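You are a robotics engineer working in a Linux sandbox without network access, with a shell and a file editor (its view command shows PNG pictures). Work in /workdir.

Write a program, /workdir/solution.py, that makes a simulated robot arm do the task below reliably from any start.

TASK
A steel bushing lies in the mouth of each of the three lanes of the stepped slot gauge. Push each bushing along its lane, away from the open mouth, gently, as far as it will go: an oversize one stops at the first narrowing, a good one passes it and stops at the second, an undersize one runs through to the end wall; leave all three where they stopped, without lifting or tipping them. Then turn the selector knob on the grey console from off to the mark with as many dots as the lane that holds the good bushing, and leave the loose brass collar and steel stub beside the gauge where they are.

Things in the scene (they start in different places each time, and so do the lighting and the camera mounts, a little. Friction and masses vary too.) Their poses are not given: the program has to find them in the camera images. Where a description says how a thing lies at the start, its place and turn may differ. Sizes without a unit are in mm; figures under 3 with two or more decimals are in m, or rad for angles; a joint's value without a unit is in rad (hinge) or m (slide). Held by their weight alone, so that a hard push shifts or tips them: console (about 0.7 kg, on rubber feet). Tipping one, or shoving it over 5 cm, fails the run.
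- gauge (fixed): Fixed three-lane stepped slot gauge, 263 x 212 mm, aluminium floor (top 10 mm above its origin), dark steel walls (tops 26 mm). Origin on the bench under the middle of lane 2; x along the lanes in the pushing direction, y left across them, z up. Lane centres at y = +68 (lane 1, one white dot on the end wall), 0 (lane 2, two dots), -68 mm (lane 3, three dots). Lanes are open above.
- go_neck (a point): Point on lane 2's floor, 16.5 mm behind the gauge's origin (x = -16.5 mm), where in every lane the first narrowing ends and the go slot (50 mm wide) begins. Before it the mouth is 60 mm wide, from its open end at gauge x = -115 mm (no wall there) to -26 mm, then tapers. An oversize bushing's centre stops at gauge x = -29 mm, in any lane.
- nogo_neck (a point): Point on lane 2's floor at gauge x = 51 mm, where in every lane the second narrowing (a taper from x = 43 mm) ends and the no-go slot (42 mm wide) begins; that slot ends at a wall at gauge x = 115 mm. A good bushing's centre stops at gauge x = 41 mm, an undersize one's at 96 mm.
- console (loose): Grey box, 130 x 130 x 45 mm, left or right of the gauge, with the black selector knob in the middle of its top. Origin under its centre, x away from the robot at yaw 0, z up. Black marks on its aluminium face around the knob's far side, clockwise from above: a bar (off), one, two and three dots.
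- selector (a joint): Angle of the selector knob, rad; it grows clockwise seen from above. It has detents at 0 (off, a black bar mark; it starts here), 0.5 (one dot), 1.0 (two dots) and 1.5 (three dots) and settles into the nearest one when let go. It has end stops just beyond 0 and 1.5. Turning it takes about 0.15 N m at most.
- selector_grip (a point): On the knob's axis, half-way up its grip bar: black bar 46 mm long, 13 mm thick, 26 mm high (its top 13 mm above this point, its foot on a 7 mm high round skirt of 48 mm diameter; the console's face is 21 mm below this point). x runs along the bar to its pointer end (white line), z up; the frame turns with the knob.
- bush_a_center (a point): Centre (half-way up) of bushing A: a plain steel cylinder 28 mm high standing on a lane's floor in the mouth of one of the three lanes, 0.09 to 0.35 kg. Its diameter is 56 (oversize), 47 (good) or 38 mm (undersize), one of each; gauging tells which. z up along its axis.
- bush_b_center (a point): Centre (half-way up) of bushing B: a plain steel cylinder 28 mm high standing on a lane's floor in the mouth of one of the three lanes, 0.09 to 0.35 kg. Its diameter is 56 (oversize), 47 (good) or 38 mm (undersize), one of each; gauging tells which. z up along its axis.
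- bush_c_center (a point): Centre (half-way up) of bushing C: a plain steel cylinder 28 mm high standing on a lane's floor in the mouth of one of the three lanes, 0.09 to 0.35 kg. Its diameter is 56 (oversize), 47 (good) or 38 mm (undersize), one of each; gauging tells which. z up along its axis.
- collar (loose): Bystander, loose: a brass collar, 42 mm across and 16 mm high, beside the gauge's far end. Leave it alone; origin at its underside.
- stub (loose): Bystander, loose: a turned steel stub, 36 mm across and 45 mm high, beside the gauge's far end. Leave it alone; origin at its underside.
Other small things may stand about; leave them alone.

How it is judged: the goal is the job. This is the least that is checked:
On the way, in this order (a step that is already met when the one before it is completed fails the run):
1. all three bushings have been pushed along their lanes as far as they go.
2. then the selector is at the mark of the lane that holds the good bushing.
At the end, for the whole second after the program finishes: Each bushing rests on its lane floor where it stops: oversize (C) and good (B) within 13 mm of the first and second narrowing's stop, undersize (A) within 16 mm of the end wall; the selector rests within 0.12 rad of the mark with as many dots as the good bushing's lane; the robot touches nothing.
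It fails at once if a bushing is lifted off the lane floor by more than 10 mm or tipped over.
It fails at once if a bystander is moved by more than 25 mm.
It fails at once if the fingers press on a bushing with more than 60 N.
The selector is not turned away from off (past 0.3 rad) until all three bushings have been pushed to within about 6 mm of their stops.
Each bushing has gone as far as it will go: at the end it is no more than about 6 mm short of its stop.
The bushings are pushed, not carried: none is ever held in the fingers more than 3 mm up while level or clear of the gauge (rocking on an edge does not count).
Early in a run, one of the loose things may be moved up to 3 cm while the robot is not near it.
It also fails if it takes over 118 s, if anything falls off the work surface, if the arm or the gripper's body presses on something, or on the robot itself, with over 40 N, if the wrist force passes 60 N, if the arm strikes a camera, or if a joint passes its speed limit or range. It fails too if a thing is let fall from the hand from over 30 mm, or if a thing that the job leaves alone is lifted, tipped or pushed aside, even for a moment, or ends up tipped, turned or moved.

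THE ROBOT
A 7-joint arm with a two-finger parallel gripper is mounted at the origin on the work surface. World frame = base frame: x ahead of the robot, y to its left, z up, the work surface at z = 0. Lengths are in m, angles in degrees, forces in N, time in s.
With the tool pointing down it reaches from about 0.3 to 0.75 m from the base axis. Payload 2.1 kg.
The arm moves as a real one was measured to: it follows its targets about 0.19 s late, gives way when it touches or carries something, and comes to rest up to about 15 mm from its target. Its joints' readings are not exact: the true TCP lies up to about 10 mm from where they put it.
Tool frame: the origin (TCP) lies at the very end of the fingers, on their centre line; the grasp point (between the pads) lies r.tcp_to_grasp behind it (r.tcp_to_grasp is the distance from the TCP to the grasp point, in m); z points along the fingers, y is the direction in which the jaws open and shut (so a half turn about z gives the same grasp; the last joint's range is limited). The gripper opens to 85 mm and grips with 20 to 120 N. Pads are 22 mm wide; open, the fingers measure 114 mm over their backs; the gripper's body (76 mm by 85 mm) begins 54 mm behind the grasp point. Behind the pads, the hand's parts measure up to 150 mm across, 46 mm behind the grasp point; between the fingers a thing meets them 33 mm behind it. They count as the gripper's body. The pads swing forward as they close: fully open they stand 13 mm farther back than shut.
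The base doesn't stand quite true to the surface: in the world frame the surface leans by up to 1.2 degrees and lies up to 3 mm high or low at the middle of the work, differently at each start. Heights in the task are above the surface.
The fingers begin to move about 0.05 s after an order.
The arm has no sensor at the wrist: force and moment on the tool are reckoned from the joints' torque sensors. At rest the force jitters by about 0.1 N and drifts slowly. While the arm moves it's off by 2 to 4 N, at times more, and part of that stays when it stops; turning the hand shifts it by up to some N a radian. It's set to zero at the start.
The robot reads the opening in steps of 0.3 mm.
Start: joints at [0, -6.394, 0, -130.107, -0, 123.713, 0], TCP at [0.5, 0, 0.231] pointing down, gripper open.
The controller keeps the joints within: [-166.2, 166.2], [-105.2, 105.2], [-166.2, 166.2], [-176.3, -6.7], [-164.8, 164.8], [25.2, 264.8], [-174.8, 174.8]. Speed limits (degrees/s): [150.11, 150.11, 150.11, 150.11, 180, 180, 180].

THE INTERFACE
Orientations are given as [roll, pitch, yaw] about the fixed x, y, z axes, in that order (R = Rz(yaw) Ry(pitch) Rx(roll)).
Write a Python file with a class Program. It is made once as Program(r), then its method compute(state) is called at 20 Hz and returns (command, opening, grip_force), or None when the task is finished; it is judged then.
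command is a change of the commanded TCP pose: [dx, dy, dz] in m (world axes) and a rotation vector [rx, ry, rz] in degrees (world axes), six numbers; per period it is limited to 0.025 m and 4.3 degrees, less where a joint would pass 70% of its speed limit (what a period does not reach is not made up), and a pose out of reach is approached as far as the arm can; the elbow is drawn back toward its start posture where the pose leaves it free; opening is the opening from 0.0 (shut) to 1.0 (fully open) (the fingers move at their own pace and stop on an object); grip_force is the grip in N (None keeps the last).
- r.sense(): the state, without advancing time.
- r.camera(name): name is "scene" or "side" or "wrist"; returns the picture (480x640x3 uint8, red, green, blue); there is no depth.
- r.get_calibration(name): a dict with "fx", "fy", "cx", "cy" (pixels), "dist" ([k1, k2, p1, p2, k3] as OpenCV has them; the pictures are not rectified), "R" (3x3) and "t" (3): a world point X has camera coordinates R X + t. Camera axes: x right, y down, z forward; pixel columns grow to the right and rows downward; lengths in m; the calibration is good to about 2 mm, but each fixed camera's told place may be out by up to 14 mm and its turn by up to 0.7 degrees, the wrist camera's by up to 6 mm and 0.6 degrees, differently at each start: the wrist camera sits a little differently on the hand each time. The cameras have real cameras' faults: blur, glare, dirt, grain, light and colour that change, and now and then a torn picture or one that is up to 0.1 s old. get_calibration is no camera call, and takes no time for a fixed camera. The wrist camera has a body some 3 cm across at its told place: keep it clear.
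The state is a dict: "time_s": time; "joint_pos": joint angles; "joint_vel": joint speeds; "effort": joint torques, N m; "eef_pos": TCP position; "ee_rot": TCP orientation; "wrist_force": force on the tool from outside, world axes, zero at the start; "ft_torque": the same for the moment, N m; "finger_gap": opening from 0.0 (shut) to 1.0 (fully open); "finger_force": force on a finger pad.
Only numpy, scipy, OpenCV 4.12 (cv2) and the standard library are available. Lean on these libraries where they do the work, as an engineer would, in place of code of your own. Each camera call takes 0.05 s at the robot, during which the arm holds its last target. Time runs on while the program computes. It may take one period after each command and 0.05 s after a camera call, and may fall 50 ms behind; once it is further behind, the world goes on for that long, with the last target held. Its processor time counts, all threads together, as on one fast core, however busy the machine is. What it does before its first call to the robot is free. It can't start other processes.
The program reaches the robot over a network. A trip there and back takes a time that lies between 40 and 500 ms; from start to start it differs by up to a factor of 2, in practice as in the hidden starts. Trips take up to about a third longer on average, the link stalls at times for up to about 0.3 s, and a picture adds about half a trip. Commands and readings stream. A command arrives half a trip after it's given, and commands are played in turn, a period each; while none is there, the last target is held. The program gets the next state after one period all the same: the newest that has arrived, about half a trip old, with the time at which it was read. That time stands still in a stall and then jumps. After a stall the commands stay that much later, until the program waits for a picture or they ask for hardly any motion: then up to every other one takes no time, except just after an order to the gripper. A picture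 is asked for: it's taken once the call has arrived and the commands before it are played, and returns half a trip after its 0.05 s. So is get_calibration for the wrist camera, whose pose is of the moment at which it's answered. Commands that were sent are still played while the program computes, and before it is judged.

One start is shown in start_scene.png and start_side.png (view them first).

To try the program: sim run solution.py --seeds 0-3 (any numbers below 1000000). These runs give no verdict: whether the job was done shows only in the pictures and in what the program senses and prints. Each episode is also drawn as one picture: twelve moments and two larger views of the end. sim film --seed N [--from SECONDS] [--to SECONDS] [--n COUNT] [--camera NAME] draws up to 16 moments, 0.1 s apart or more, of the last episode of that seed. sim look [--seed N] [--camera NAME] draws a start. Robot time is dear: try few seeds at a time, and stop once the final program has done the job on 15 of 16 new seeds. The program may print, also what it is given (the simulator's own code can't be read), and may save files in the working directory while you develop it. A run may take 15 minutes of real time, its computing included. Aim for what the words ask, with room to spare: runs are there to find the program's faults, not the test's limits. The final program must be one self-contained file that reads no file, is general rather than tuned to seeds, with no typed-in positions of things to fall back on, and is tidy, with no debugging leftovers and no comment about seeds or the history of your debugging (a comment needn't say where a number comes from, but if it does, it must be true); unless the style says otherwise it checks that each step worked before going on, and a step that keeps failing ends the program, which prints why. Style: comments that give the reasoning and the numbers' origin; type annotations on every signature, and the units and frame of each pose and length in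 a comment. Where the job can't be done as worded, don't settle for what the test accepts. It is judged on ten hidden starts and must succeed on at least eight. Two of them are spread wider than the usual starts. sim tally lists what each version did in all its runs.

View /workdir/start_scene.png

View /workdir/start_side.png

```bash
cd /workdir; ls -la; sim --help; sim run --help; sim look --help; sim film --help; nproc; python3 -V
```

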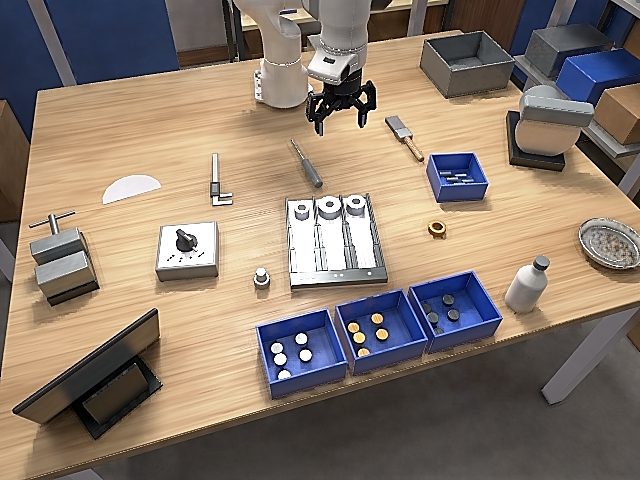

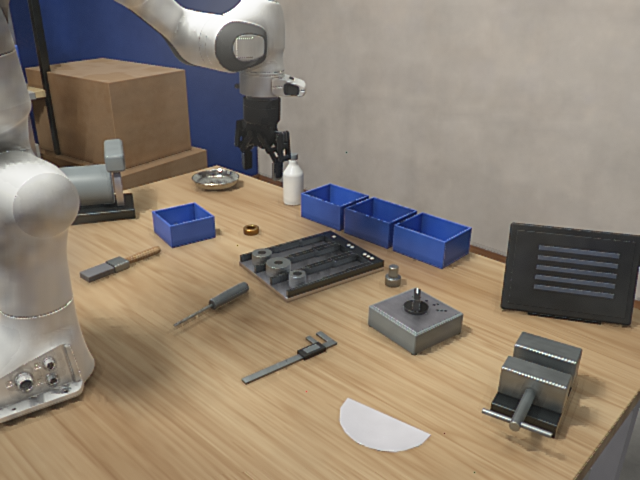

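```text
total 840
drwxr-xr-x  3 agent agent   4096 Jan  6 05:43 .
drwxr-xr-x 23 root  root    4096 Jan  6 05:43 ..
drwxr-xr-x  2 agent agent   4096 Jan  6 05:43 pics
-rw-r--r--  1 agent agent 471309 Jan  1  1970 start_scene.png
-rw-r--r--  1 agent agent 369559 Jan  1  1970 start_side.png
usage: sim [-h] {run,look,film,tally} ...

positional arguments:
  {run,look,film,tally}

options:
  -h, --help            show this help message and exit
usage: sim run [-h] [--seeds SEEDS] [--film] program

positional arguments:
  program

options:
  -h, --help     show this help message and exit
  --seeds SEEDS
  --film
usage: sim look [-h] [--seed SEED] [--camera CAMERA]

options:
  -h, --help       show this help message and exit
  --seed SEED
  --camera CAMERA
usage: sim film [-h] [--seed SEED] [--from START] [--to STOP] [--n N]
                [--camera CAMERA]

options:
  -h, --help       show this help message and exit
  --seed SEED
  --from START
  --to STOP
  --n N
  --camera CAMERA
4
Python 3.13.15
```

```bash
cd /workdir; ls pics; sim tally; sim look --seed 1 --camera wrist; sim look --seed 1; sim look --seed 2 --camera scene; ls pics
```

```text
no runs yet
picture: /workdir/pics/look_1.png
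picture: /workdir/pics/look_2.png
picture: /workdir/pics/look_3.png
look_1.png
look_2.png
look_3.png
```

View /workdir/pics/look_1.png

View /workdir/pics/look_2.png

View /workdir/pics/look_3.png

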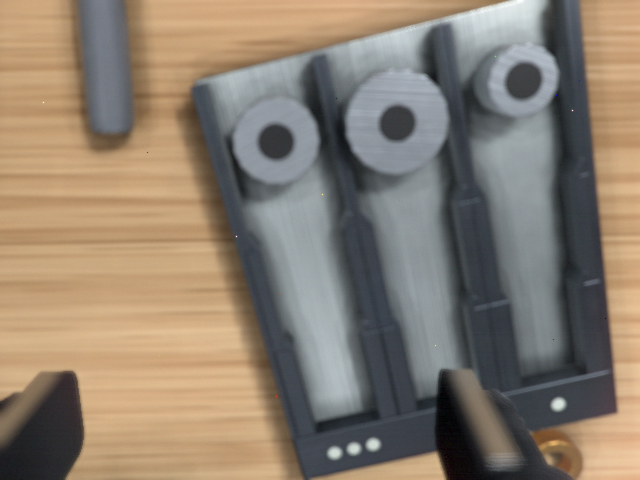

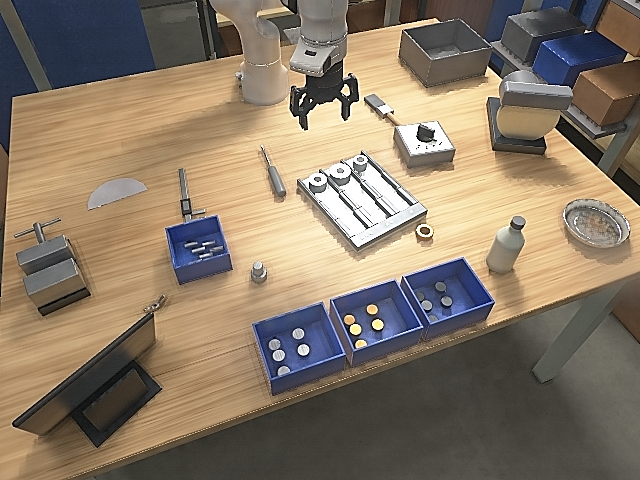

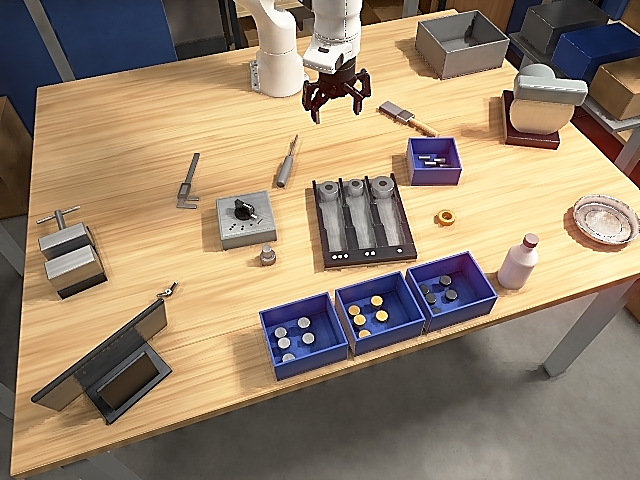

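```bash
mkdir -p /workdir/dev/data; cd /workdir; cat > dev/probe.py <<'E'
import numpy as np, cv2, pickle, time, os
from scipy.spatial.transform import Rotation as Rot
class Program:
    def __init__(s, r):
        s.r=r; s.g=s.run(); s.op=1.0; s.shots=[]; s.log=[]
    def compute(s, st):
        s.st=st; s.log.append((st, getattr(s,'p',None)))
        try: c=next(s.g)
        except StopIteration: return None
        return c, s.op, 40
    def move(s,p,v=0.25):
        d=np.array(p)-s.p; n=max(4,int(np.linalg.norm(d)/v*20*1.5)); p0=s.p.copy()
        for i in range(1,n+1):
            u=i/n; q=p0+d*(3*u*u-2*u**3); c=np.r_[q-s.p,0,0,0]; s.p=q; yield c
        for i in range(20): yield np.zeros(6)
    def shot(s,n):
        t0=s.r.sense()['time_s']
        im=s.r.camera(n); t1=s.r.sense()['time_s']; c=s.r.get_calibration(n); st=s.r.sense()
        s.shots.append((n,im,c,st,s.p.copy())); print(n,t0,t1,st['time_s'],np.round(s.p,4),np.round(st['eef_pos'],4),np.round(st['ee_rot'],2),np.round(st['wrist_force'],2))
    def run(s):
        s.p=np.array(s.st['eef_pos']); print(s.st, s.r.tcp_to_grasp, [a for a in dir(s.r) if not a.startswith('_')])
        for n in ['scene','side','wrist']:
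            s.shot(n); print(s.shots[-1][2])
        s.op=0.0
        for p in [(0.45,0,0.40),(0.45,0.2,0.40),(0.45,-0.2,0.40),(0.47,-0.25,0.22),(0.5,0,0.23),(0.47,0.25,0.22)]:
            yield from s.move(p); s.shot('wrist')
        s.shot('scene'); s.shot('side')
        pickle.dump((s.shots,s.log),open('dev/data/probe_%d.pkl'%(time.time()*1000),'wb'))
E
time sim run dev/probe.py --seeds 0-3; ls dev/data
```

```text
seed 0: ran (23.22 s)
  peaks (forces smoothed over 0.04 s; joint_speed as a share of its limit): {'wrist_N': 1.27, 'joint_speed': 0.2}
  printed:
    {'time_s': 0.0, 'joint_pos': array([-9.04689137e-04, -6.43371572e+00,  1.74203521e-03, -1.30273940e+02,
           -6.86665829e-06,  1.23715882e+02,  1.70679790e-03]), 'joint_vel': array([-0.04271577, -0.01284391, -0.05575259, -0.00300166,  0.00505733,
            0.06442349, -0.0153639 ]), 'effort': array([ -0.3044211 , -26.9005777 ,  -0.43635113,  23.21712245,
             0.66323681,   2.49610273,   0.07112689]), 'eef_pos': array([4.98853227e-01, 6.82311291e-06, 2.30346489e-01]), 'ee_rot': array([ 1.79999795e+02,  1.24342421e-01, -8.77039020e-04]), 'wrist_force': array([0., 0., 0.]), 'ft_torque': array([-0.00165366, -0.00106965, -0.00248737]), 'finger_force': 0.0, 'finger_gap': 0.9993442622950818} 0.0187 ['IKError', 'camera', 'get_calibration', 'sense', 'tcp_to_grasp']
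    scene 0.0 0.3167 0.3167 [0.4989 0.     0.2303] [0.4989 0.     0.2303] [1.8e+02 1.2e-01 0.0e+00] [-0.11 -0.17  0.06]
    {'fx': 494.19, 'fy': 494.19, 'cx': 316.42, 'cy': 217.2, 'dist': array([0., 0., 0., 0., 0.]), 'R': array([[ 0.31714223,  0.94820476,  0.01812565],
           [ 0.72689517, -0.23075727, -0.64681875],
           [-0.60913399,  0.21830899, -0.76242833]]), 't': array([-0.13605991, -0.39612437,  1.58335234])}
    side 0.3167 0.75 0.75 [0.4989 0.     0.2303] [ 0.4989 -0.      0.2303] [ 1.8e+02  1.2e-01 -0.0e+00] [ 0.03 -0.16  0.08]
    {'fx': 611.5733333333333, 'fy': 611.1466666666666, 'cx': 318.53999999999996, 'cy': 244.51333333333332, 'dist': array([0., 0., 0., 0., 0.]), 'R': array([[ 0.68805406, -0.72563567, -0.00587274],
           [-0.30700194, -0.28374981, -0.90842493],
           [ 0.65751914,  0.6268484 , -0.41800677]]), 't': array([-0.47131103,  0.22290534,  1.04511474])}
    wrist 0.75 1.225 1.4917 [0.4989 0.     0.2303] [0.4989 0.     0.2303] [-1.8e+02  1.2e-01  0.0e+00] [ 0.1  -0.2  -0.03]
    {'fx': 605.8, 'fy': 605.8, 'cx': 314.7, 'cy': 251.4, 'dist': array([0.0078, 0.    , 0.    , 0.    , 0.    ]), 'R': array([[ 1.08739149e-04,  9.99999992e-01, -5.93099383e-05],
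           [ 9.56543591e-01, -8.67195900e-05,  2.91589354e-01],
           [ 2.91589346e-01, -8.84397195e-05, -9.56543593e-01]]), 't': array([-0.0104693 , -0.51542914,  0.23325158])}
    wrist 3.5667 4.025 4.3167 [0.45 0.   0.4 ] [ 0.4519 -0.      0.397 ] [180.    -0.79  -0.  ] [ 0.77  0.89 -1.64]
    wrist 6.525 7.0167 7.2667 [0.45 0.2  0.4 ] [0.4491 0.1984 0.3958] [-179.93   -0.5     0.48] [-1.31  1.55 -1.6 ]
    wrist 10.675 11.1667 11.425 [ 0.45 -0.2   0.4 ] [ 0.4465 -0.1987  0.3963] [179.3    0.24  -0.56] [-0.9   1.51 -0.35]
    wrist 13.5333 14.05 14.3417 [ 0.47 -0.25  0.22] [ 0.4668 -0.2488  0.2167] [179.66   1.43  -0.47] [-1.29 -0.12  0.17]
    wrist 16.8417 17.325 17.6333 [0.5  0.   0.23] [ 0.4998 -0.0022  0.2259] [179.5    0.81   0.69] [-2.06 -0.34 -1.  ]
    wrist 20.1083 20.6 20.9 [0.47 0.25 0.22] [0.4633 0.2461 0.219 ] [179.93   0.68   0.34] [-0.06  1.44  0.2 ]
    scene 20.9 21.3167 21.3167 [0.47 0.25 0.22] [0.4633 0.2461 0.219 ] [179.93   0.68   0.33] [-0.17  1.61  0.06]
    side 21.3167 21.8 21.8 [0.47 0.25 0.22] [0.4633 0.2461 0.219 ] [179.93   0.68   0.33] [-0.06  1.59  0.2 ]
seed 1: ran (26.47 s)
  peaks (forces smoothed over 0.04 s; joint_speed as a share of its limit): {'wrist_N': 1.24, 'joint_speed': 0.2}
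  printed:
    {'time_s': 0.0, 'joint_pos': array([ 1.92640076e-04, -6.43191041e+00,  2.03904833e-04, -1.30274388e+02,
            2.98952179e-04,  1.23718889e+02, -4.51845887e-04]), 'joint_vel': array([-0.03181201,  0.00117453,  0.02771079,  0.03388659,  0.01365619,
            0.02915005,  0.00275322]), 'effort': array([ 1.13778023e-02, -2.64687540e+01, -8.95380695e-02,  2.33715047e+01,
            6.83243065e-01,  2.53211018e+00,  6.97673203e-02]), 'eef_pos': array([4.98861387e-01, 4.36255184e-06, 2.30331821e-01]), 'ee_rot': array([-1.79999774e+02,  1.23588916e-01,  6.81104812e-04]), 'wrist_force': array([0., 0., 0.]), 'ft_torque': array([ 0.00245456, -0.00561593,  0.00166153]), 'finger_force': 0.0, 'finger_gap': 0.9993442622950818} 0.0187 ['IKError', 'camera', 'get_calibration', 'sense', 'tcp_to_grasp']
    scene 0.0 0.4417 0.4417 [0.4989 0.     0.2303] [0.4989 0.     0.2304] [-1.8e+02  1.2e-01 -0.0e+00] [-0.08  0.04 -0.01]
    {'fx': 494.19, 'fy': 494.19, 'cx': 316.42, 'cy': 217.2, 'dist': array([0., 0., 0., 0., 0.]), 'R': array([[ 0.34595596,  0.93824263,  0.00390376],
           [ 0.69660985, -0.25406762, -0.6709578 ],
           [-0.62852939,  0.23484125, -0.74148526]]), 't': array([-0.16288571, -0.39593989,  1.56593954])}
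    side 0.4417 1.0667 1.0667 [0.4989 0.     0.2303] [0.4989 0.     0.2303] [-1.8e+02  1.3e-01  0.0e+00] [-0.08  0.1   0.03]
    {'fx': 611.5733333333333, 'fy': 611.1466666666666, 'cx': 318.53999999999996, 'cy': 244.51333333333332, 'dist': array([0., 0., 0., 0., 0.]), 'R': array([[ 0.67350069, -0.73833412, -0.03549019],
           [-0.3519159 , -0.27805187, -0.89377982],
           [ 0.65004002,  0.61445089, -0.44709964]]), 't': array([-0.45863802,  0.24899475,  1.04665731])}
    wrist 1.0667 1.775 2.1917 [0.4989 0.     0.2303] [ 0.4989 -0.      0.2303] [1.8e+02 1.2e-01 0.0e+00] [-0.18  0.08  0.21]
    {'fx': 605.8, 'fy': 605.8, 'cx': 314.7, 'cy': 251.4, 'dist': array([0.0078, 0.    , 0.    , 0.    , 0.    ]), 'R': array([[ 1.08852984e-04,  9.99999992e-01, -5.92225045e-05],
           [ 9.56543906e-01, -8.68540686e-05,  2.91588319e-01],
           [ 2.91588311e-01, -8.83891843e-05, -9.56543909e-01]]), 't': array([-0.01047084, -0.51543092,  0.23324398])}
    wrist 4.2667 4.9083 5.3 [0.45 0.   0.4 ] [ 0.4519 -0.      0.397 ] [180.    -0.79  -0.  ] [-0.38  2.32 -1.08]
    wrist 7.5 8.25 8.6167 [0.45 0.2  0.4 ] [0.4492 0.1984 0.3958] [-179.94   -0.51    0.48] [ 0.56 -0.47  1.38]
    wrist 12.0417 12.7083 13.1417 [ 0.45 -0.2   0.4 ] [ 0.4465 -0.1988  0.3963] [179.29   0.23  -0.56] [0.14 0.69 0.7 ]
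    wrist 15.1667 15.8833 16.2917 [ 0.47 -0.25  0.22] [ 0.4668 -0.2488  0.2168] [179.66   1.43  -0.46] [-0.61  0.78  0.39]
    wrist 18.8 19.475 19.9833 [0.5  0.   0.23] [ 0.4997 -0.0022  0.2259] [179.5    0.81   0.69] [ 0.39 -1.16 -0.07]
    wrist 22.5167 23.1667 23.6667 [0.47 0.25 0.22] [0.4633 0.2461 0.219 ] [179.93   0.68   0.31] [0.88 1.5  0.99]
    scene 23.6667 24.3083 24.3083 [0.47 0.25 0.22] [0.4633 0.2461 0.219 ] [179.93   0.68   0.31] [0.91 1.53 0.95]
    side 24.3083 24.975 24.975 [0.47 0.25 0.22] [0.4633 0.2461 0.219 ] [179.93   0.68   0.31] [0.89 1.55 0.89]
seed 2: ran (25.56 s)
  peaks (forces smoothed over 0.04 s; joint_speed as a share of its limit): {'wrist_N': 1.7, 'joint_speed': 0.2}
  printed:
    {'time_s': 0.0, 'joint_pos': array([ 1.67497625e-03, -6.43286363e+00,  1.14014794e-03, -1.30274203e+02,
           -8.96271582e-04,  1.23719712e+02,  2.68664121e-04]), 'joint_vel': array([ 0.02937878,  0.00638135,  0.05316119, -0.02311198,  0.03426241,
            0.0081284 ,  0.00416203]), 'effort': array([ -0.37556468, -26.99888119,  -0.52390385,  23.18170884,
             0.66339857,   2.48894296,   0.06052319]), 'eef_pos': array([4.98868504e-01, 2.13354653e-05, 2.30342841e-01]), 'ee_rot': array([1.79999127e+02, 1.21627362e-01, 3.03655863e-03]), 'wrist_force': array([0., 0., 0.]), 'ft_torque': array([ 0.00061817,  0.00322505, -0.00175648]), 'finger_force': 0.0, 'finger_gap': 0.9993442622950818} 0.0187 ['IKError', 'camera', 'get_calibration', 'sense', 'tcp_to_grasp']
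    scene 0.0 0.3917 0.3917 [0.4989 0.     0.2303] [0.4989 0.     0.2303] [-1.8e+02  1.2e-01 -0.0e+00] [ 0.02 -0.13 -0.02]
    {'fx': 494.19, 'fy': 494.19, 'cx': 316.42, 'cy': 217.2, 'dist': array([0., 0., 0., 0., 0.]), 'R': array([[ 0.3086844 ,  0.95114508,  0.00608137],
           [ 0.72829063, -0.23223712, -0.64471597],
           [-0.6118061 ,  0.20344276, -0.76439802]]), 't': array([-0.12643254, -0.42251953,  1.57229957])}
    side 0.3917 0.975 0.975 [0.4989 0.     0.2303] [ 0.4989 -0.      0.2303] [ 1.8e+02  1.2e-01 -0.0e+00] [ 0.03 -0.04  0.04]
    {'fx': 611.5733333333333, 'fy': 611.1466666666666, 'cx': 318.53999999999996, 'cy': 244.51333333333332, 'dist': array([0., 0., 0., 0., 0.]), 'R': array([[ 0.67407494, -0.73865899,  0.00242358],
           [-0.31324505, -0.28882504, -0.90468648],
           [ 0.6689548 ,  0.60906731, -0.42607099]]), 't': array([-0.47515865,  0.24528629,  1.04027556])}
    wrist 0.975 1.5417 1.9417 [0.4989 0.     0.2303] [ 0.4989 -0.      0.2303] [-1.8e+02  1.2e-01  0.0e+00] [ 0.05 -0.15  0.17]
    {'fx': 605.8, 'fy': 605.8, 'cx': 314.7, 'cy': 251.4, 'dist': array([0.0078, 0.    , 0.    , 0.    , 0.    ]), 'R': array([[ 1.04743182e-04,  9.99999993e-01, -5.96029061e-05],
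           [ 9.56543234e-01, -8.28117399e-05,  2.91590527e-01],
           [ 2.91590520e-01, -8.75548763e-05, -9.56543235e-01]]), 't': array([-0.01048106, -0.51542062,  0.23324568])}
    wrist 4.025 4.6167 4.9667 [0.45 0.   0.4 ] [0.4519 0.     0.3972] [-180.     -0.79    0.  ] [ 1.29 -1.5   1.59]
    wrist 7.175 7.8167 8.2 [0.45 0.2  0.4 ] [0.449  0.1983 0.3958] [-179.94   -0.5     0.48] [-0.35 -0.87 -0.39]
    wrist 11.5833 12.2833 12.6667 [ 0.45 -0.2   0.4 ] [ 0.4465 -0.1988  0.3963] [179.29   0.22  -0.56] [ 1.09 -1.1   0.83]
    wrist 14.7583 15.35 15.7417 [ 0.47 -0.25  0.22] [ 0.4668 -0.2488  0.2167] [179.66   1.43  -0.47] [0.25 0.4  0.67]
    wrist 18.1833 18.9667 19.3417 [0.5  0.   0.23] [ 0.4991 -0.0021  0.2252] [179.52   0.89   0.69] [-0.03  0.41  0.79]
    wrist 21.8667 22.525 22.8917 [0.47 0.25 0.22] [0.4633 0.2461 0.2191] [179.94   0.68   0.34] [ 0.44 -2.2  -0.12]
    scene 22.8917 23.4917 23.4917 [0.47 0.25 0.22] [0.4633 0.2461 0.219 ] [179.94   0.68   0.34] [ 0.33 -2.11  0.08]
    side 23.4917 24.075 24.075 [0.47 0.25 0.22] [0.4633 0.2461 0.219 ] [179.94   0.68   0.34] [ 0.32 -2.05  0.17]
seed 3: ran (26.68 s)
  peaks (forces smoothed over 0.04 s; joint_speed as a share of its limit): {'wrist_N': 1.27, 'joint_speed': 0.2}
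  printed:
    {'time_s': 0.0, 'joint_pos': array([ 6.06506712e-04, -6.43406154e+00, -1.90737295e-04, -1.30275060e+02,
            1.78081312e-03,  1.23718116e+02,  6.23188845e-04]), 'joint_vel': array([ 1.70870342e-03,  2.03414887e-02, -2.86327404e-05, -2.02324743e-02,
            3.45353870e-03, -2.56360649e-02,  8.69211349e-03]), 'effort': array([ -0.13484934, -27.41420029,  -0.26261479,  23.02559822,
             0.65818467,   2.46036055,   0.07400223]), 'eef_pos': array([4.98856464e-01, 9.39949393e-06, 2.30344070e-01]), 'ee_rot': array([-1.79998501e+02,  1.22882446e-01, -1.19471856e-03]), 'wrist_force': array([0., 0., 0.]), 'ft_torque': array([-0.00163362, -0.00227102, -0.00347279]), 'finger_force': 0.0, 'finger_gap': 0.9993442622950818} 0.0187 ['IKError', 'camera', 'get_calibration', 'sense', 'tcp_to_grasp']
    scene 0.0 0.4667 0.4667 [0.4989 0.     0.2303] [ 0.4989 -0.      0.2303] [-1.8e+02  1.2e-01 -0.0e+00] [-0.11  0.06  0.1 ]
    {'fx': 494.19, 'fy': 494.19, 'cx': 316.42, 'cy': 217.2, 'dist': array([0., 0., 0., 0., 0.]), 'R': array([[ 0.31393126,  0.94943251,  0.00500696],
           [ 0.73952536, -0.24121106, -0.62842618],
           [-0.59544051,  0.2009854 , -0.77785311]]), 't': array([-0.12282329, -0.43813229,  1.56623264])}
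    side 0.4667 1.0833 1.0833 [0.4989 0.     0.2303] [0.4988 0.     0.2303] [-1.8e+02  1.2e-01  0.0e+00] [-0.16 -0.07 -0.04]
    {'fx': 611.5733333333333, 'fy': 611.1466666666666, 'cx': 318.53999999999996, 'cy': 244.51333333333332, 'dist': array([0., 0., 0., 0., 0.]), 'R': array([[ 0.67176704, -0.74024894,  0.02757797],
           [-0.2827941 , -0.29068603, -0.91407282],
           [ 0.68465797,  0.60624511, -0.40461133]]), 't': array([-0.46226674,  0.21471897,  1.02119621])}
    wrist 1.0833 1.8167 2.2167 [0.4989 0.     0.2303] [0.4989 0.     0.2304] [1.8e+02 1.2e-01 0.0e+00] [-0.2  -0.15 -0.11]
    {'fx': 605.8, 'fy': 605.8, 'cx': 314.7, 'cy': 251.4, 'dist': array([0.0078, 0.    , 0.    , 0.    , 0.    ]), 'R': array([[ 1.09253287e-04,  9.99999992e-01, -5.90223300e-05],
           [ 9.56542570e-01, -8.72949400e-05,  2.91592702e-01],
           [ 2.91592694e-01, -8.83148324e-05, -9.56542572e-01]]), 't': array([-0.01047352, -0.51542278,  0.23325085])}
    wrist 4.275 4.925 5.3333 [0.45 0.   0.4 ] [0.4518 0.     0.3971] [-180.     -0.79    0.  ] [-0.61  0.19 -2.07]
    wrist 7.55 8.275 8.7333 [0.45 0.2  0.4 ] [0.449  0.1983 0.3958] [-179.93   -0.5     0.48] [-0.04 -2.27 -2.73]
    wrist 12.1083 12.8667 13.275 [ 0.45 -0.2   0.4 ] [ 0.4465 -0.1987  0.3963] [179.29   0.23  -0.56] [-0.87  0.03 -3.15]
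    wrist 15.3417 16.1083 16.5083 [ 0.47 -0.25  0.22] [ 0.4668 -0.2487  0.2171] [179.65   1.41  -0.47] [-0.99 -1.86 -1.33]
    wrist 19.0417 19.7583 20.1917 [0.5  0.   0.23] [ 0.4997 -0.0022  0.2259] [179.5    0.83   0.69] [-0.22 -0.6  -1.84]
    wrist 22.6417 23.4 23.8083 [0.47 0.25 0.22] [0.4633 0.2461 0.2191] [179.93   0.67   0.33] [ 0.17 -0.53 -1.01]
    scene 23.8083 24.5 24.5 [0.47 0.25 0.22] [0.4633 0.2461 0.2191] [179.93   0.68   0.33] [ 0.18 -0.44 -0.97]
    side 24.5 25.1667 25.1667 [0.47 0.25 0.22] [0.4633 0.2461 0.2191] [179.93   0.68   0.33] [ 0.14 -0.42 -1.01]
seed 0 drawn, picture: /workdir/pics/film_4_0.png
seed 1 drawn, picture: /workdir/pics/film_4_1.png
seed 2 drawn, picture: /workdir/pics/film_4_2.png
seed 3 drawn, picture: /workdir/pics/film_4_3.png
4 run
probe_1799216544751.pkl
probe_1799216546477.pkl
probe_1799216548675.pkl
probe_1799216548731.pkl

real	0m55.376s
user	0m0.023s
sys	0m0.031s
```

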